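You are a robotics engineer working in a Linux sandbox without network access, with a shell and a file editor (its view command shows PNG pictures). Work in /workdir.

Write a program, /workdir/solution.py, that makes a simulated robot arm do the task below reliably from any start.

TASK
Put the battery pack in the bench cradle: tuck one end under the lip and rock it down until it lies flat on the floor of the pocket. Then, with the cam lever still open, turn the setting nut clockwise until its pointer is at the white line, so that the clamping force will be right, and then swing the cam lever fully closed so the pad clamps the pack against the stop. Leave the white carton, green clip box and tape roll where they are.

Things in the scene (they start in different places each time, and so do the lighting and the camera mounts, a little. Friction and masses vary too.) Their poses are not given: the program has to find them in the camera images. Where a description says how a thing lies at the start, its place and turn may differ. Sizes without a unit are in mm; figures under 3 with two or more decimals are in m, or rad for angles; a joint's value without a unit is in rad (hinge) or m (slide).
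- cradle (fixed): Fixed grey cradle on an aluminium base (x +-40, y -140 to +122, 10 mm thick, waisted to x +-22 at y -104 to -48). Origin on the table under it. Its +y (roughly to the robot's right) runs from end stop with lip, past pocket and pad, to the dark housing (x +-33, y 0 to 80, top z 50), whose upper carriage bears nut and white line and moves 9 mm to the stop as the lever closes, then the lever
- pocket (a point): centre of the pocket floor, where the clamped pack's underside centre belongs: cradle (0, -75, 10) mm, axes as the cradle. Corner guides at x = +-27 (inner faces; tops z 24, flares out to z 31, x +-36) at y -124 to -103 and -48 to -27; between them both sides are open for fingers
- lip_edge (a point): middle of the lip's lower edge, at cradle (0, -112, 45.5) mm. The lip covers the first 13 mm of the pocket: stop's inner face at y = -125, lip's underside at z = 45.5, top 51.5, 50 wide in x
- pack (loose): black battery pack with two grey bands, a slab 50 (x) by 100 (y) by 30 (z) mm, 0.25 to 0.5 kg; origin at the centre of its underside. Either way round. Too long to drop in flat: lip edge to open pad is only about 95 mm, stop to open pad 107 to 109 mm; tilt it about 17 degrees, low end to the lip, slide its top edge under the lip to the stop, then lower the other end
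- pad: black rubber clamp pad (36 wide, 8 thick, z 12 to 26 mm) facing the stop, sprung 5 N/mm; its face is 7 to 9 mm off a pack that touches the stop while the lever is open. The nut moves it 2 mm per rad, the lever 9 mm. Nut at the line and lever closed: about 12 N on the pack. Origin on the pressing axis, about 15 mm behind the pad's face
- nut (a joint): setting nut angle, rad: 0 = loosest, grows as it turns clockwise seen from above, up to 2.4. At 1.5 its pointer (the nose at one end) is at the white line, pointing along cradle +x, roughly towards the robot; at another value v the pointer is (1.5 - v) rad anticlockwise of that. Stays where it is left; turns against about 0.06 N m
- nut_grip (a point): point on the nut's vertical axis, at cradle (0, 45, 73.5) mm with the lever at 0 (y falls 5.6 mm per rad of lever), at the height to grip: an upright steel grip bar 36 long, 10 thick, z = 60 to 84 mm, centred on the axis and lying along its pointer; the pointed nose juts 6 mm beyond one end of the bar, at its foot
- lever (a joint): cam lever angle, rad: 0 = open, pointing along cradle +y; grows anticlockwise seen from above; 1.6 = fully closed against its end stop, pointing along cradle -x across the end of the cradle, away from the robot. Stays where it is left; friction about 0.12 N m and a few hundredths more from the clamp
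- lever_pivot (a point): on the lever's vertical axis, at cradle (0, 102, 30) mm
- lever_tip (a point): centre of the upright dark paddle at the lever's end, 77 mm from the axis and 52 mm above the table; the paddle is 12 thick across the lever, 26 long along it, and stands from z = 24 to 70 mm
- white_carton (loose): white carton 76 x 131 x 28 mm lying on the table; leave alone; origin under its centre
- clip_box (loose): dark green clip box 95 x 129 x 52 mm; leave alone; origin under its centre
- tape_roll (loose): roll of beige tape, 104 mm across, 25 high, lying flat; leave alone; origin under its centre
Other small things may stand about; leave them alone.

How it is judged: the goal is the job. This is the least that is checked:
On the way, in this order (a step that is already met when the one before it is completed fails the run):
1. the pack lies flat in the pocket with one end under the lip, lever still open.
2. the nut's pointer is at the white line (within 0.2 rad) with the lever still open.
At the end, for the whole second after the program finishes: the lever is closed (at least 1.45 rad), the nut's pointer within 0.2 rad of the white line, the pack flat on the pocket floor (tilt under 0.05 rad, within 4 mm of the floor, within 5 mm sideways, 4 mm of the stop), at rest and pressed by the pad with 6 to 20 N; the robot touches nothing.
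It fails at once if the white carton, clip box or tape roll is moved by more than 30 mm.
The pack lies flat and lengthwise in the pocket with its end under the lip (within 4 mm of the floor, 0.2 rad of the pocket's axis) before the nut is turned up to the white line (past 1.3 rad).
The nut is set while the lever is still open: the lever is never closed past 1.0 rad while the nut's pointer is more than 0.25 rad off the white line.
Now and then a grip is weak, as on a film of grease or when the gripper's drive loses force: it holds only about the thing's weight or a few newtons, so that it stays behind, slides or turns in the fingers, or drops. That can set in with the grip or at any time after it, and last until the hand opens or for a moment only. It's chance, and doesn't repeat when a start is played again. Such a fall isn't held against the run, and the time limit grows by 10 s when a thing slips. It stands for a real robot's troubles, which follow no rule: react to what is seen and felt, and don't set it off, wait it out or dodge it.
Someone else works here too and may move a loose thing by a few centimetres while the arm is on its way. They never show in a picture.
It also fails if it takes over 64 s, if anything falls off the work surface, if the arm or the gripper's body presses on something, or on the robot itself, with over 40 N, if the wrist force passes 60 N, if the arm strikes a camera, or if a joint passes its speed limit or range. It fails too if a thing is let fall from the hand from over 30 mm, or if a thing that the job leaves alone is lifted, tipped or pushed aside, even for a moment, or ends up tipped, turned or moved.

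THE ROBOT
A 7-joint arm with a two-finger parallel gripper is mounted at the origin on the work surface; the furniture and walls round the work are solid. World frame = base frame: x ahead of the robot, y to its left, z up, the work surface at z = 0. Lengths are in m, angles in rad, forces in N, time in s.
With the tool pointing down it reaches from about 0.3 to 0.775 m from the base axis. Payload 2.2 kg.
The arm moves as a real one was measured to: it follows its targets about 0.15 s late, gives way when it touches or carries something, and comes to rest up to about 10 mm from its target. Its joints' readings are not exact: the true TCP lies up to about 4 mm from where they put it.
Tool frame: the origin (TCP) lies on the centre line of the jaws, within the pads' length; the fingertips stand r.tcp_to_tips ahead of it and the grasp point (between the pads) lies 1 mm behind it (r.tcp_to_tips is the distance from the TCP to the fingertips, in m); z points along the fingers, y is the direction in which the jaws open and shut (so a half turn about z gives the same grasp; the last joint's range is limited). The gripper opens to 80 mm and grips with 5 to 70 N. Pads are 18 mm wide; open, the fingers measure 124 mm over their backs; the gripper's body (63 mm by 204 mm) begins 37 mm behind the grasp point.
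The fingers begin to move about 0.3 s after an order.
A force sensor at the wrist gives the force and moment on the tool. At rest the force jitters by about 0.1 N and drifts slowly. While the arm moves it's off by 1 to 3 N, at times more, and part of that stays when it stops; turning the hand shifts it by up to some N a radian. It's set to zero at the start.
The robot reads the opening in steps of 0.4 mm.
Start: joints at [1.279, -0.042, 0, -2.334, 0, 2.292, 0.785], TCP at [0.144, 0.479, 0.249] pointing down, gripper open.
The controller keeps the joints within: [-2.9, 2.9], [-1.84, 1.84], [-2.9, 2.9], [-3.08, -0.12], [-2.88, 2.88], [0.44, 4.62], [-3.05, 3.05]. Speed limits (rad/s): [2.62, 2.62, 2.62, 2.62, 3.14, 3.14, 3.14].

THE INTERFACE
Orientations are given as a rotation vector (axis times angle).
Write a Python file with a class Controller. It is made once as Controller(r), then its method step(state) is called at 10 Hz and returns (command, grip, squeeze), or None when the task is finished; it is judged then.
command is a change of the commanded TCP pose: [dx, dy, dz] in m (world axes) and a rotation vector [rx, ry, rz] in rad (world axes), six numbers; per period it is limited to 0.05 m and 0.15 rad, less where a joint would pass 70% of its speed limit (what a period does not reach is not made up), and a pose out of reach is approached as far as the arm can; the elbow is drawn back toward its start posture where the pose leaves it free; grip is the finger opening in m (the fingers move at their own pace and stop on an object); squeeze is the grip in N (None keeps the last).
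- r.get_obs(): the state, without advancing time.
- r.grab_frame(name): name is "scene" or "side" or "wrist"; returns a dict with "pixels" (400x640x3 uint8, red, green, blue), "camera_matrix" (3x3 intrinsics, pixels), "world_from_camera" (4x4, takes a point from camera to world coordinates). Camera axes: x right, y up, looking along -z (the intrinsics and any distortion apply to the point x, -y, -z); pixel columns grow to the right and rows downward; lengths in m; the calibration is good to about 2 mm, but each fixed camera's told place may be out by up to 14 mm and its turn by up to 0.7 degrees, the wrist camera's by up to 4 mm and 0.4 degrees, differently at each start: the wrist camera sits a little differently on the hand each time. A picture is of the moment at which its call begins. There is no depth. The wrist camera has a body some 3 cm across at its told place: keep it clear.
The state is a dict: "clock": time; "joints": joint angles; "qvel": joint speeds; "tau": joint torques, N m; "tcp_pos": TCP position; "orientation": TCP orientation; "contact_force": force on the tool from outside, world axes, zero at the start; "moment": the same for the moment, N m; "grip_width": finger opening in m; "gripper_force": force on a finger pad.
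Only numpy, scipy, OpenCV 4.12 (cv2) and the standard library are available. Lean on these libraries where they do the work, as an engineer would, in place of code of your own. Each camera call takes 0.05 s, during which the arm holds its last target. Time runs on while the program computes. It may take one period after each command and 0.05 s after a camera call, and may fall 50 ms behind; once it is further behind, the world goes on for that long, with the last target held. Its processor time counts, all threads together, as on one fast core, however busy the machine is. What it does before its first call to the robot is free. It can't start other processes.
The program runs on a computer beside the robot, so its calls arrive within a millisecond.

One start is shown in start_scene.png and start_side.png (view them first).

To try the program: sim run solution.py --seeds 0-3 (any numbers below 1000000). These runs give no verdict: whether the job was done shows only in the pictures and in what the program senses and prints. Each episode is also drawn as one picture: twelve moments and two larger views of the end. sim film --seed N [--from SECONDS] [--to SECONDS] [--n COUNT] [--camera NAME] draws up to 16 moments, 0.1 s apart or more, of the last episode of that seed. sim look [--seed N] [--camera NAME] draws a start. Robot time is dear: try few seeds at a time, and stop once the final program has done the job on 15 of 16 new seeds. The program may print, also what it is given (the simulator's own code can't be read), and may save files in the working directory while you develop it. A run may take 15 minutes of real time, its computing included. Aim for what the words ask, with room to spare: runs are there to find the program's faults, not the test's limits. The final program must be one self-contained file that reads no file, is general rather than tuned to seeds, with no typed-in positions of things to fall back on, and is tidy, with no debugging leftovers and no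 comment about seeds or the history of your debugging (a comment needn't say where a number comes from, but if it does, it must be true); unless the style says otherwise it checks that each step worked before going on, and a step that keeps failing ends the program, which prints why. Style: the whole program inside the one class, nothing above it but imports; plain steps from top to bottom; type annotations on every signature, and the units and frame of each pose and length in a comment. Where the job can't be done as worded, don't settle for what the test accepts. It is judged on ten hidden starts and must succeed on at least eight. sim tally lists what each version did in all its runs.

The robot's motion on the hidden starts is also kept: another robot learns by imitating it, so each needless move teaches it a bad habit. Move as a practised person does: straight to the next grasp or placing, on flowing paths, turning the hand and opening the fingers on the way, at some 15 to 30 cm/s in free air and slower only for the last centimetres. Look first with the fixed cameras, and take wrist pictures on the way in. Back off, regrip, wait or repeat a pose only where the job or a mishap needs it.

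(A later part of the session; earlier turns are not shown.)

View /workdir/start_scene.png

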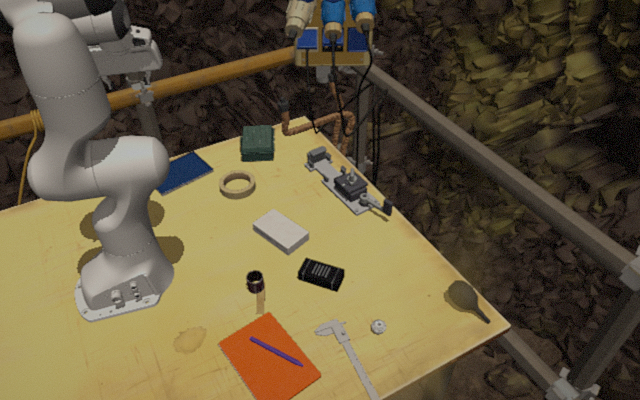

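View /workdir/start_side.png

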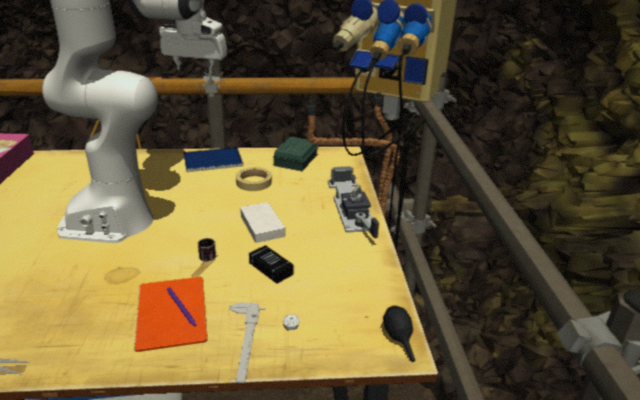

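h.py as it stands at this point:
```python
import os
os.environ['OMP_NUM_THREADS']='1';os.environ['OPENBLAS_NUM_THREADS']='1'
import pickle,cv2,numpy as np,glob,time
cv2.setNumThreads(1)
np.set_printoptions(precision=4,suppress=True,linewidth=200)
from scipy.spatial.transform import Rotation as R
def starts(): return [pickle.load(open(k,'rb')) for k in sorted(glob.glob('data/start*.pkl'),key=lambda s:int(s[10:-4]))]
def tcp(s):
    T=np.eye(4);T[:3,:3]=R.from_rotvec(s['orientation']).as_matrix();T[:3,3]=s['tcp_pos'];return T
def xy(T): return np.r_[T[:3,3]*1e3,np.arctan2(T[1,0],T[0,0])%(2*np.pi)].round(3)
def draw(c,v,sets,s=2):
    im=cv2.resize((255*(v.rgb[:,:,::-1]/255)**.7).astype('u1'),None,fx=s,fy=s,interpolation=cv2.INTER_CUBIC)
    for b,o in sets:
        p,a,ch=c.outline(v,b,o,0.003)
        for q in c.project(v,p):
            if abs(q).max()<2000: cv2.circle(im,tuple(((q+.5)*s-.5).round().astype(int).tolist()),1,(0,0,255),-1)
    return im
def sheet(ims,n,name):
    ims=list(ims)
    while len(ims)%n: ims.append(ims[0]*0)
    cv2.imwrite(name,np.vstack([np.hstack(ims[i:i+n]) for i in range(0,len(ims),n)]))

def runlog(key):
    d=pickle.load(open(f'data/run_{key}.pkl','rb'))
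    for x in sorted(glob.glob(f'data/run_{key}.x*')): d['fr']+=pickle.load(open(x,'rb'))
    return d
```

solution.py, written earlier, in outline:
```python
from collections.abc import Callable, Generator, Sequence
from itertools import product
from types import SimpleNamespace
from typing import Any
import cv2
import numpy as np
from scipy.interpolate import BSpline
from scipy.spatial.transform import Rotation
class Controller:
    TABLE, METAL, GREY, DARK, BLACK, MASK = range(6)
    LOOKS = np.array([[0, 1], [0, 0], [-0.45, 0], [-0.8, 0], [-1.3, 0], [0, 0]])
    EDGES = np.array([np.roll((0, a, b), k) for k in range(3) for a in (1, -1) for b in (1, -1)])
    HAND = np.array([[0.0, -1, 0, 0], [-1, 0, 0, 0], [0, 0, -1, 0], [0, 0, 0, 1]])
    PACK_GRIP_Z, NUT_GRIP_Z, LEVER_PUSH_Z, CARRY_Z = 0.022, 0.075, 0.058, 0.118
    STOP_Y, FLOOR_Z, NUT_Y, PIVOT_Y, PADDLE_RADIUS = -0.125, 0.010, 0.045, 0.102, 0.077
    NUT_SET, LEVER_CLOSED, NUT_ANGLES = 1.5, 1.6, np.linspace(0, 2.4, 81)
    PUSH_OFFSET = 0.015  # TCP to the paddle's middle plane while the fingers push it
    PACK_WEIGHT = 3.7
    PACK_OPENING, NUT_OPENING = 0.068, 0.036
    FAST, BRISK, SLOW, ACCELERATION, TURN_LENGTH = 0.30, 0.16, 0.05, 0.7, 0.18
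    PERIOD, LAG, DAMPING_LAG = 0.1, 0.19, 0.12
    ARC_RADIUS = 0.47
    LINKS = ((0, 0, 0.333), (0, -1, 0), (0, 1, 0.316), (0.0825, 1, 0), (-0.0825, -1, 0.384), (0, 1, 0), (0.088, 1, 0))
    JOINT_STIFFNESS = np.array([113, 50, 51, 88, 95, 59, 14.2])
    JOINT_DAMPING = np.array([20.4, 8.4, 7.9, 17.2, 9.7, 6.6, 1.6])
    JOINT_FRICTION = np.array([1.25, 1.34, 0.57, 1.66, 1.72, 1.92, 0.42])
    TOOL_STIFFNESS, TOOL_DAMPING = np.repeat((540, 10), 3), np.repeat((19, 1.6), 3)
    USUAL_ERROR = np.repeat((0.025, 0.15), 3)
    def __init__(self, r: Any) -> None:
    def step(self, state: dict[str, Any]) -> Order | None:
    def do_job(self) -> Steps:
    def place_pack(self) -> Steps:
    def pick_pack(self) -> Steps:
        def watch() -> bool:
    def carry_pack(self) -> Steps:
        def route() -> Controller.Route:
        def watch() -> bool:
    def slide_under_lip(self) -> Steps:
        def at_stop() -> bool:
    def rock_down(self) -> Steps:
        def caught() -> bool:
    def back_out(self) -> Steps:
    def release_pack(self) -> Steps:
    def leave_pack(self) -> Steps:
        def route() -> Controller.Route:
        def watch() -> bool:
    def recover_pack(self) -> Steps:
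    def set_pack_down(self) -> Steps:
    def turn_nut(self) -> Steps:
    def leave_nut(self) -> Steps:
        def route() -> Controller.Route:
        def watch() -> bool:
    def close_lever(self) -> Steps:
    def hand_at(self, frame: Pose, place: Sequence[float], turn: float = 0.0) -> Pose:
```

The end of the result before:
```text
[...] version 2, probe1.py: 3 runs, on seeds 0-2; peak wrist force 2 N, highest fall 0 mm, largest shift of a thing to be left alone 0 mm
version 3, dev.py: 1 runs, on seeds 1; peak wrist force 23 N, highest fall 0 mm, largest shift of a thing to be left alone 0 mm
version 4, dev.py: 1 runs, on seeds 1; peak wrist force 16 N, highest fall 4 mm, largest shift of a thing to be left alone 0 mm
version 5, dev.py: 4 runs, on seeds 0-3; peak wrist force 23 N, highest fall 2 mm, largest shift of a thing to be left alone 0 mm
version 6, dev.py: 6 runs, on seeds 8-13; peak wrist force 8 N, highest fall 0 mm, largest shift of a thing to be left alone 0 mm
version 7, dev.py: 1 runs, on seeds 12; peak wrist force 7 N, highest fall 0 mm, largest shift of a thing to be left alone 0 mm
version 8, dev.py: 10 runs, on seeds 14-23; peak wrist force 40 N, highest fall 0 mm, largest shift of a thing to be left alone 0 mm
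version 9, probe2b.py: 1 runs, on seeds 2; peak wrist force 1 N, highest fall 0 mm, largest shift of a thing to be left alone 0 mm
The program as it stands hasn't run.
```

```bash
cd /workdir && sed -n 645,682p solution.py; python3 t6.py; cat ik.py; python3 -c "
from h import *
from solution import Controller
class Fake:
    def __init__(s,d): s.d=d
    def get_obs(s): return s.d['s']
    def grab_frame(s,n): return s.d[n]
for i,d in enumerate(starts()):
    c=Controller(Fake(d));c.survey();print(i,xy(c.cradle),xy(c.pack),xy(np.linalg.inv(c.cradle)@c.pack),xy(c.carton))
"
```

View /workdir/start_scene.png

View /workdir/start_side.png

```text

    def sight_lever(self, view: SimpleNamespace, low: float, high: float) -> bool:
        """Updates the lever's angle."""
        others = self.finger_boxes(view.tcp, view.opening) + self.cradle_boxes(self.cradle)
        lever = self.search(view, self.lever_boxes, self.lever_pose(0), others, np.arange(low, high, 0.05), (0.002, 0.002), 0.002)
        lever, share, count = self.fit(view, self.lever_boxes, lever, others, (0.001, 0.001, 0, 0, 0, 0.1), step=0.002)
        if share < 0.5 or count < 20:
            return False
        self.lever = self.offset(lever, self.cradle)[5]
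        return True

    # ------------------------------------------------------------------ models

    def boxes(self, frame: Pose, rows: Sequence[Sequence[float]]) -> list[Box]:
        """Boxes from rows of x, y and z limits in the frame (mm), edge radius (mm) and finish."""
        table = np.array(rows, float)
        low, high = table[:, 0:6:2] / 1000, table[:, 1:6:2] / 1000
        centres = np.tile(frame, (len(table), 1, 1))
        centres[:, :3, 3] = self.apply(frame, (low + high) / 2)
        return list(zip(centres, (high - low) / 2, table[:, 6] / 1000, table[:, 7].astype(int)))

    def cradle_boxes(self, frame: Pose) -> list[Box]:
        slide = 5.6 * self.lever
        return self.boxes(frame, [
            (-40, 40, -140, -104, 0, 10, 1, self.METAL),  # base
            (-22, 22, -106, -46, 0, 10, 1, self.METAL),
            (-40, 40, -48, 122, 0, 10, 1, self.METAL),
            (-31, 31, -137, -125, 9, 47.5, 1.5, self.GREY),  # stop
            (-25, 25, -137, -112, 45.5, 51.5, 1.5, self.GREY),  # lip
            (-27.5, 27.5, 0.5, 80, 9, 39, 2, self.DARK),  # housing
            (-33, 33, 10 - slide, 76 - slide, 39, 50, 2, self.DARK),  # carriage
            (27, 36, -124, -103, 9, 31, 0, self.MASK),  # guides
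            (-36, -27, -124, -103, 9, 31, 0, self.MASK),
            (27, 36, -48, -27, 9, 31, 0, self.MASK),
            (-36, -27, -48, -27, 9, 31, 0, self.MASK),
            (-18, 18, -19, 0, 12, 26, 0, self.MASK),  # pad
            (-13, 13, 89, 115, 9, 40, 0, self.MASK)])  # lever's hub

0 2037 [599.823 -57.281   0.      3.179] lever 0.19 shift 0.000 pitch 0.00 room 44.2 0.005
1 10118 [576.439 -15.914   0.      2.97 ] lever 0.07 shift 0.000 pitch 0.00 room 16.4 0.005
2 16741 [ 561.121 -148.143    0.       3.314] lever 0.02 shift 0.000 pitch 0.00 room 36.5 0.005
3 2890 [459.638 -15.551   0.      2.939] lever 0.04 shift 0.000 pitch 0.00 room 42.0 0.005
4 7829 [459.798  39.9     0.      3.054] lever 0.10 shift 0.000 pitch 0.00 room 43.2 0.005
5 16718 [554.212   5.292   0.      3.099] lever 0.05 shift 0.000 pitch 0.00 room 76.0 0.005
6 7670 [ 572.108 -151.311    0.       2.975] lever 0.22 shift 0.000 pitch 0.00 room 29.2 0.005
7 18961 [568.608 -49.434   0.      3.019] lever 0.06 shift 0.000 pitch 0.00 room 52.4 0.005
8 16161 [574.463 -65.325   0.      2.993] lever 0.20 shift 0.000 pitch 0.00 room 66.0 0.004
9 11247 [578.239 -22.897   0.      3.251] lever 0.19 shift 0.000 pitch 0.00 room 17.5 0.006
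10 17045 [ 457.495 -137.287    0.       2.954] lever 0.05 shift 0.014 pitch -0.30 room 8.1 0.005
11 13159 [ 597.608 -113.966    0.       3.258] lever 0.04 shift 0.000 pitch 0.00 room 53.0 0.004
12 11932 [474.702  11.879   0.      3.008] lever 0.21 shift 0.000 pitch 0.00 room 19.3 0.005
13 2267 [597.364 -40.328   0.      3.036] lever 0.20 shift 0.000 pitch 0.00 room 17.5 0.005
14 412 [585.546  19.945   0.      3.286] lever 0.15 shift 0.000 pitch 0.00 room 8.7 0.005
15 24130 [519.576 -19.531   0.      2.944] lever 0.20 shift 0.000 pitch 0.00 room 81.3 0.004
16 9225 [601.496 -98.081   0.      3.093] lever 0.05 shift 0.000 pitch 0.00 room 16.0 0.005
17 3945 [467.654 -42.756   0.      3.067] lever 0.08 shift 0.000 pitch 0.00 room 106.4 0.005
18 97 [542.008 -42.664   0.      2.964] lever 0.06 shift 0.014 pitch 0.00 room 12.7 0.006
19 4504 [582.823 -97.316   0.      2.961] lever 0.08 shift 0.000 pitch 0.00 room 21.8 0.005
20 15483 [593.108 -50.608   0.      3.144] lever 0.13 shift 0.000 pitch 0.00 room 66.0 0.005
21 8769 [592.455 -47.556   0.      2.978] lever 0.16 shift -0.014 pitch 0.00 room 11.9 0.006
22 26511 [440.204   8.149   0.      3.2  ] lever 0.04 shift -0.014 pitch 0.25 room -4.8 0.005
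23 11489 [459.308  46.261   0.      2.978] lever 0.16 shift 0.014 pitch -0.30 room -0.8 0.005
from h import *
DH=[(0,.333,0),(0,0,-np.pi/2),(0,.316,np.pi/2),(.0825,0,np.pi/2),(-.0825,.384,-np.pi/2),(0,0,np.pi/2),(.088,0,np.pi/2)]
def fk(q):
    T=np.eye(4);Z=[];P=[]
    for (a,d,al),t in zip(DH,q):
        ca,sa,ct,st=np.cos(al),np.sin(al),np.cos(t),np.sin(t)
        T=T@np.array([[ct,-st,0,a],[st*ca,ct*ca,-sa,-sa*d],[st*sa,ct*sa,ca,ca*d],[0,0,0,1]]);Z.append(T[:3,2]);P.append(T[:3,3])
    E=np.eye(4);E[:3,:3]=R.from_euler('z',-np.pi/4).as_matrix();E[2,3]=.107+.1044;T=T@E
    Z=np.array(Z);return T,np.vstack([np.cross(Z,T[:3,3]-np.array(P)).T,Z.T])
Q0=np.array([1.279,-.042,0,-2.334,0,2.292,.785])
if __name__=='__main__':
  np.set_printoptions(precision=2)
  d=pickle.load(open('data/p1_10118.pkl','rb'))
  for name,S in (('p1',[l[0] for l in d['log']][::3]),('run',[l['s'] for l in pickle.load(open('data/run_16741.pkl','rb'))['log']][::2])):
    for s in S:
        q=s['joints'];T,J=fk(q);n=np.linalg.svd(J)[2][-1];n*=np.sign(n[0])
        print(round(s['clock'],2),s['tcp_pos'],q,(T[:3,3]-s['tcp_pos'])*1e3,'null v %.3f pull %.3f'%(n@s['qvel'],n@(Q0-q)),'smin %.3f'%np.linalg.svd(J)[1][-1])
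0 [599.823 -57.281   0.      3.179] [ 477.744 -262.022    0.       1.223] [129.727 199.983   0.      4.327] [243.828  12.019   0.      3.353]
1 [576.439 -15.914   0.      2.97 ] [ 427.021 -232.774    0.       3.519] [110.216 239.18    0.      0.549] [173.042  94.116   0.      3.256]
2 [ 561.121 -148.143    0.       3.314] [ 445.235 -368.322    0.       3.994] [151.902 197.064   0.      0.68 ] [190.037  49.052   0.      5.791]
3 [459.638 -15.551   0.      2.939] [ 570.353 -158.487    0.       1.62 ] [-137.266  117.672    0.       4.965] [127.434  33.705   0.      3.301]
4 [459.798  39.9     0.      3.054] [ 515.175 -230.654    0.       3.091] [-78.952 264.637   0.      0.037] [112.128 126.034   0.      3.345]
5 [554.212   5.292   0.      3.099] [ 447.031 -265.697    0.       1.904] [ 95.585 275.293   0.      5.088] [134.28   76.989   0.      3.251]
6 [ 572.108 -151.311    0.       2.975] [ 431.375 -205.543    0.       2.138] [129.802  76.801   0.      5.446] [171.885 -72.381   0.      3.419]
7 [568.608 -49.434   0.      3.019] [ 415.364 -177.398    0.       4.356] [136.409 145.777   0.      1.337] [209.838  19.546   0.      3.462]
8 [574.463 -65.325   0.      2.993] [ 490.713 -410.006    0.       1.785] [ 31.69  353.291   0.      5.075] [192.704  -3.357   0.      6.236]
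9 [578.239 -22.897   0.      3.251] [ 492.493 -250.866    0.       3.05 ] [110.093 217.259   0.      6.082] [197.131  11.348   0.      5.895]
10 [ 457.495 -137.287    0.       2.954] [ 505.983 -349.467    0.       3.024] [-87.202 199.417   0.      0.07 ] [132.392 -48.523   0.      3.533]
11 [ 597.608 -113.966    0.       3.258] [ 438.196 -297.35     0.       2.74 ] [179.614 163.649   0.      5.765] [202.335 -43.299   0.      3.159]
12 [474.702  11.879   0.      3.008] [ 503.718 -298.815    0.       1.62 ] [-70.209 304.045   0.      4.896] [117.642 116.244   0.      3.482]
13 [597.364 -40.328   0.      3.036] [ 446.11  -160.234    0.       3.711] [137.775 135.178   0.      0.675] [264.074  -5.401   0.      3.84 ]
14 [585.546  19.945   0.      3.286] [ 544.327 -226.4      0.       3.348] [ 76.289 237.834   0.      0.062] [192.984  51.054   0.      3.023]
15 [519.576 -19.531   0.      2.944] [ 459.358 -403.143    0.       1.736] [-16.203 387.972   0.      5.076] [141.644  85.068   0.      3.314]
16 [601.496 -98.081   0.      3.093] [ 518.469 -343.432    0.       3.206] [ 71.019 249.093   0.      0.113] [241.531  -1.889   0.      3.354]
17 [467.654 -42.756   0.      3.067] [ 463.252 -443.789    0.       1.652] [-25.357 400.255   0.      4.868] [132.491  75.909   0.      3.458]
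18 [542.008 -42.664   0.      2.964] [ 404.992 -178.514    0.       2.557] [110.786 157.971   0.      5.877] [208.78   45.072   0.      0.009]
19 [582.823 -97.316   0.      2.961] [ 432.756 -295.916    0.       3.876] [111.891 222.356   0.      0.916] [194.055  65.654   0.      3.308]
20 [593.108 -50.608   0.      3.144] [ 392.961 -247.692    0.       4.165] [200.621 196.602   0.      1.021] [187.959  30.578   0.      6.076]
21 [592.455 -47.556   0.      2.978] [ 477.685 -276.96     0.       4.022] [ 75.813 245.053   0.      1.045] [208.342  77.973   0.      3.479]
22 [440.204   8.149   0.      3.2  ] [ 516.435 -253.439    0.       2.222] [-60.767 265.606   0.      5.305] [186.468 117.532   0.      6.083]
23 [459.308  46.261   0.      2.978] [ 472.068 -214.401    0.       2.094] [-55.094 255.092   0.      5.399] [120.129 137.086   0.      3.301]
```

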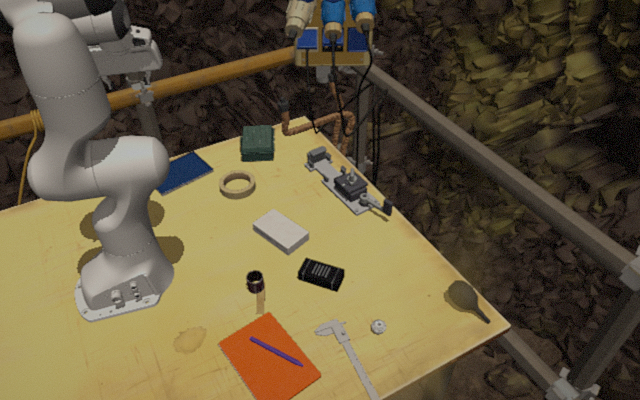

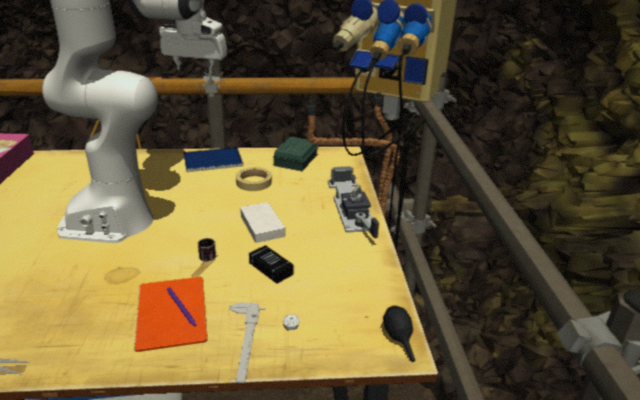

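```bash
cd /workdir && cat > t12.py <<'E'
from h import *
a=pickle.load(open('data/p2_10118.pkl','rb'))['fr'];b=pickle.load(open('data/p1_10118.pkl','rb'))['fr']
def ray(f,uv):
    P=f['world_from_camera']@np.diag([1,-1,-1,1]);d=P[:3,:3]@np.linalg.inv(f['camera_matrix'])@(*uv,1);return P[:3,3],d/np.linalg.norm(d)
def tri(*o):
    A=0;B=0;rs=[ray(*x) for x in o]
    for p,d in rs: M=np.eye(3)-np.outer(d,d);A=A+M;B=B+M@p
    X=np.linalg.solve(A,B);print(X,[np.linalg.norm(np.cross(X-p,d)).round(4) for p,d in rs],[np.linalg.norm(X-p).round(3) for p,d in rs])
for f in (a[1],a[2],a[3],b[1]): print(f['world_from_camera'][:3,3],f['camera_matrix'][0,0])
tri((a[1],(603,243)),(a[2],(482,163)),(b[1],(455,168)))
tri((a[2],(575,230)),(b[1],(555,255)))
tri((a[2],(596,248)),(b[1],(582,285)))
d=starts()[0];print(np.linalg.inv(tcp(d['s']))@d['wrist']['world_from_camera']@np.diag([1,-1,-1,1]))
ims=[]
for d in starts()[:24:2]: ims.append(d['scene']['pixels'][130:400,160:560,::-1])
sheet(ims,4,'pics/a.png')
E
python3 t12.py; grep -n tcp_to_tips *.py | head -3
```

View /workdir/pics/a.png

```text
[0.3537 0.3723 0.3516] 359.74466552790375
[0.4002 0.2701 0.3519] 359.74466552790375
[0.3506 0.2427 0.2429] 359.74466552790375
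[0.4264 0.2532 0.3177] 359.74466552790375
[0.4855 0.1897 0.1273] [np.float64(0.0001), np.float64(0.0012), np.float64(0.0013)] [np.float64(0.318), np.float64(0.253), np.float64(0.209)]
[0.4816 0.1927 0.2274] [np.float64(0.0001), np.float64(0.0001)] [np.float64(0.168), np.float64(0.122)]
[0.4787 0.1941 0.2433] [np.float64(0.0001), np.float64(0.0001)] [np.float64(0.154), np.float64(0.109)]
[[-0.0008 -0.9267 -0.3759  0.0825]
 [ 1.     -0.0003 -0.0013  0.021 ]
 [ 0.0011 -0.3759  0.9267 -0.0841]
 [ 0.      0.      0.      1.    ]]
dev.py:891:    def __init__(s, r, frames): s.r=r; s.frames=frames; s.tcp_to_tips=r.tcp_to_tips
devtail.py:7:    def __init__(s, r, frames): s.r=r; s.frames=frames; s.tcp_to_tips=r.tcp_to_tips
probe0.py:5:        print([a for a in dir(r) if not a.startswith('_')], r.tcp_to_tips)
```

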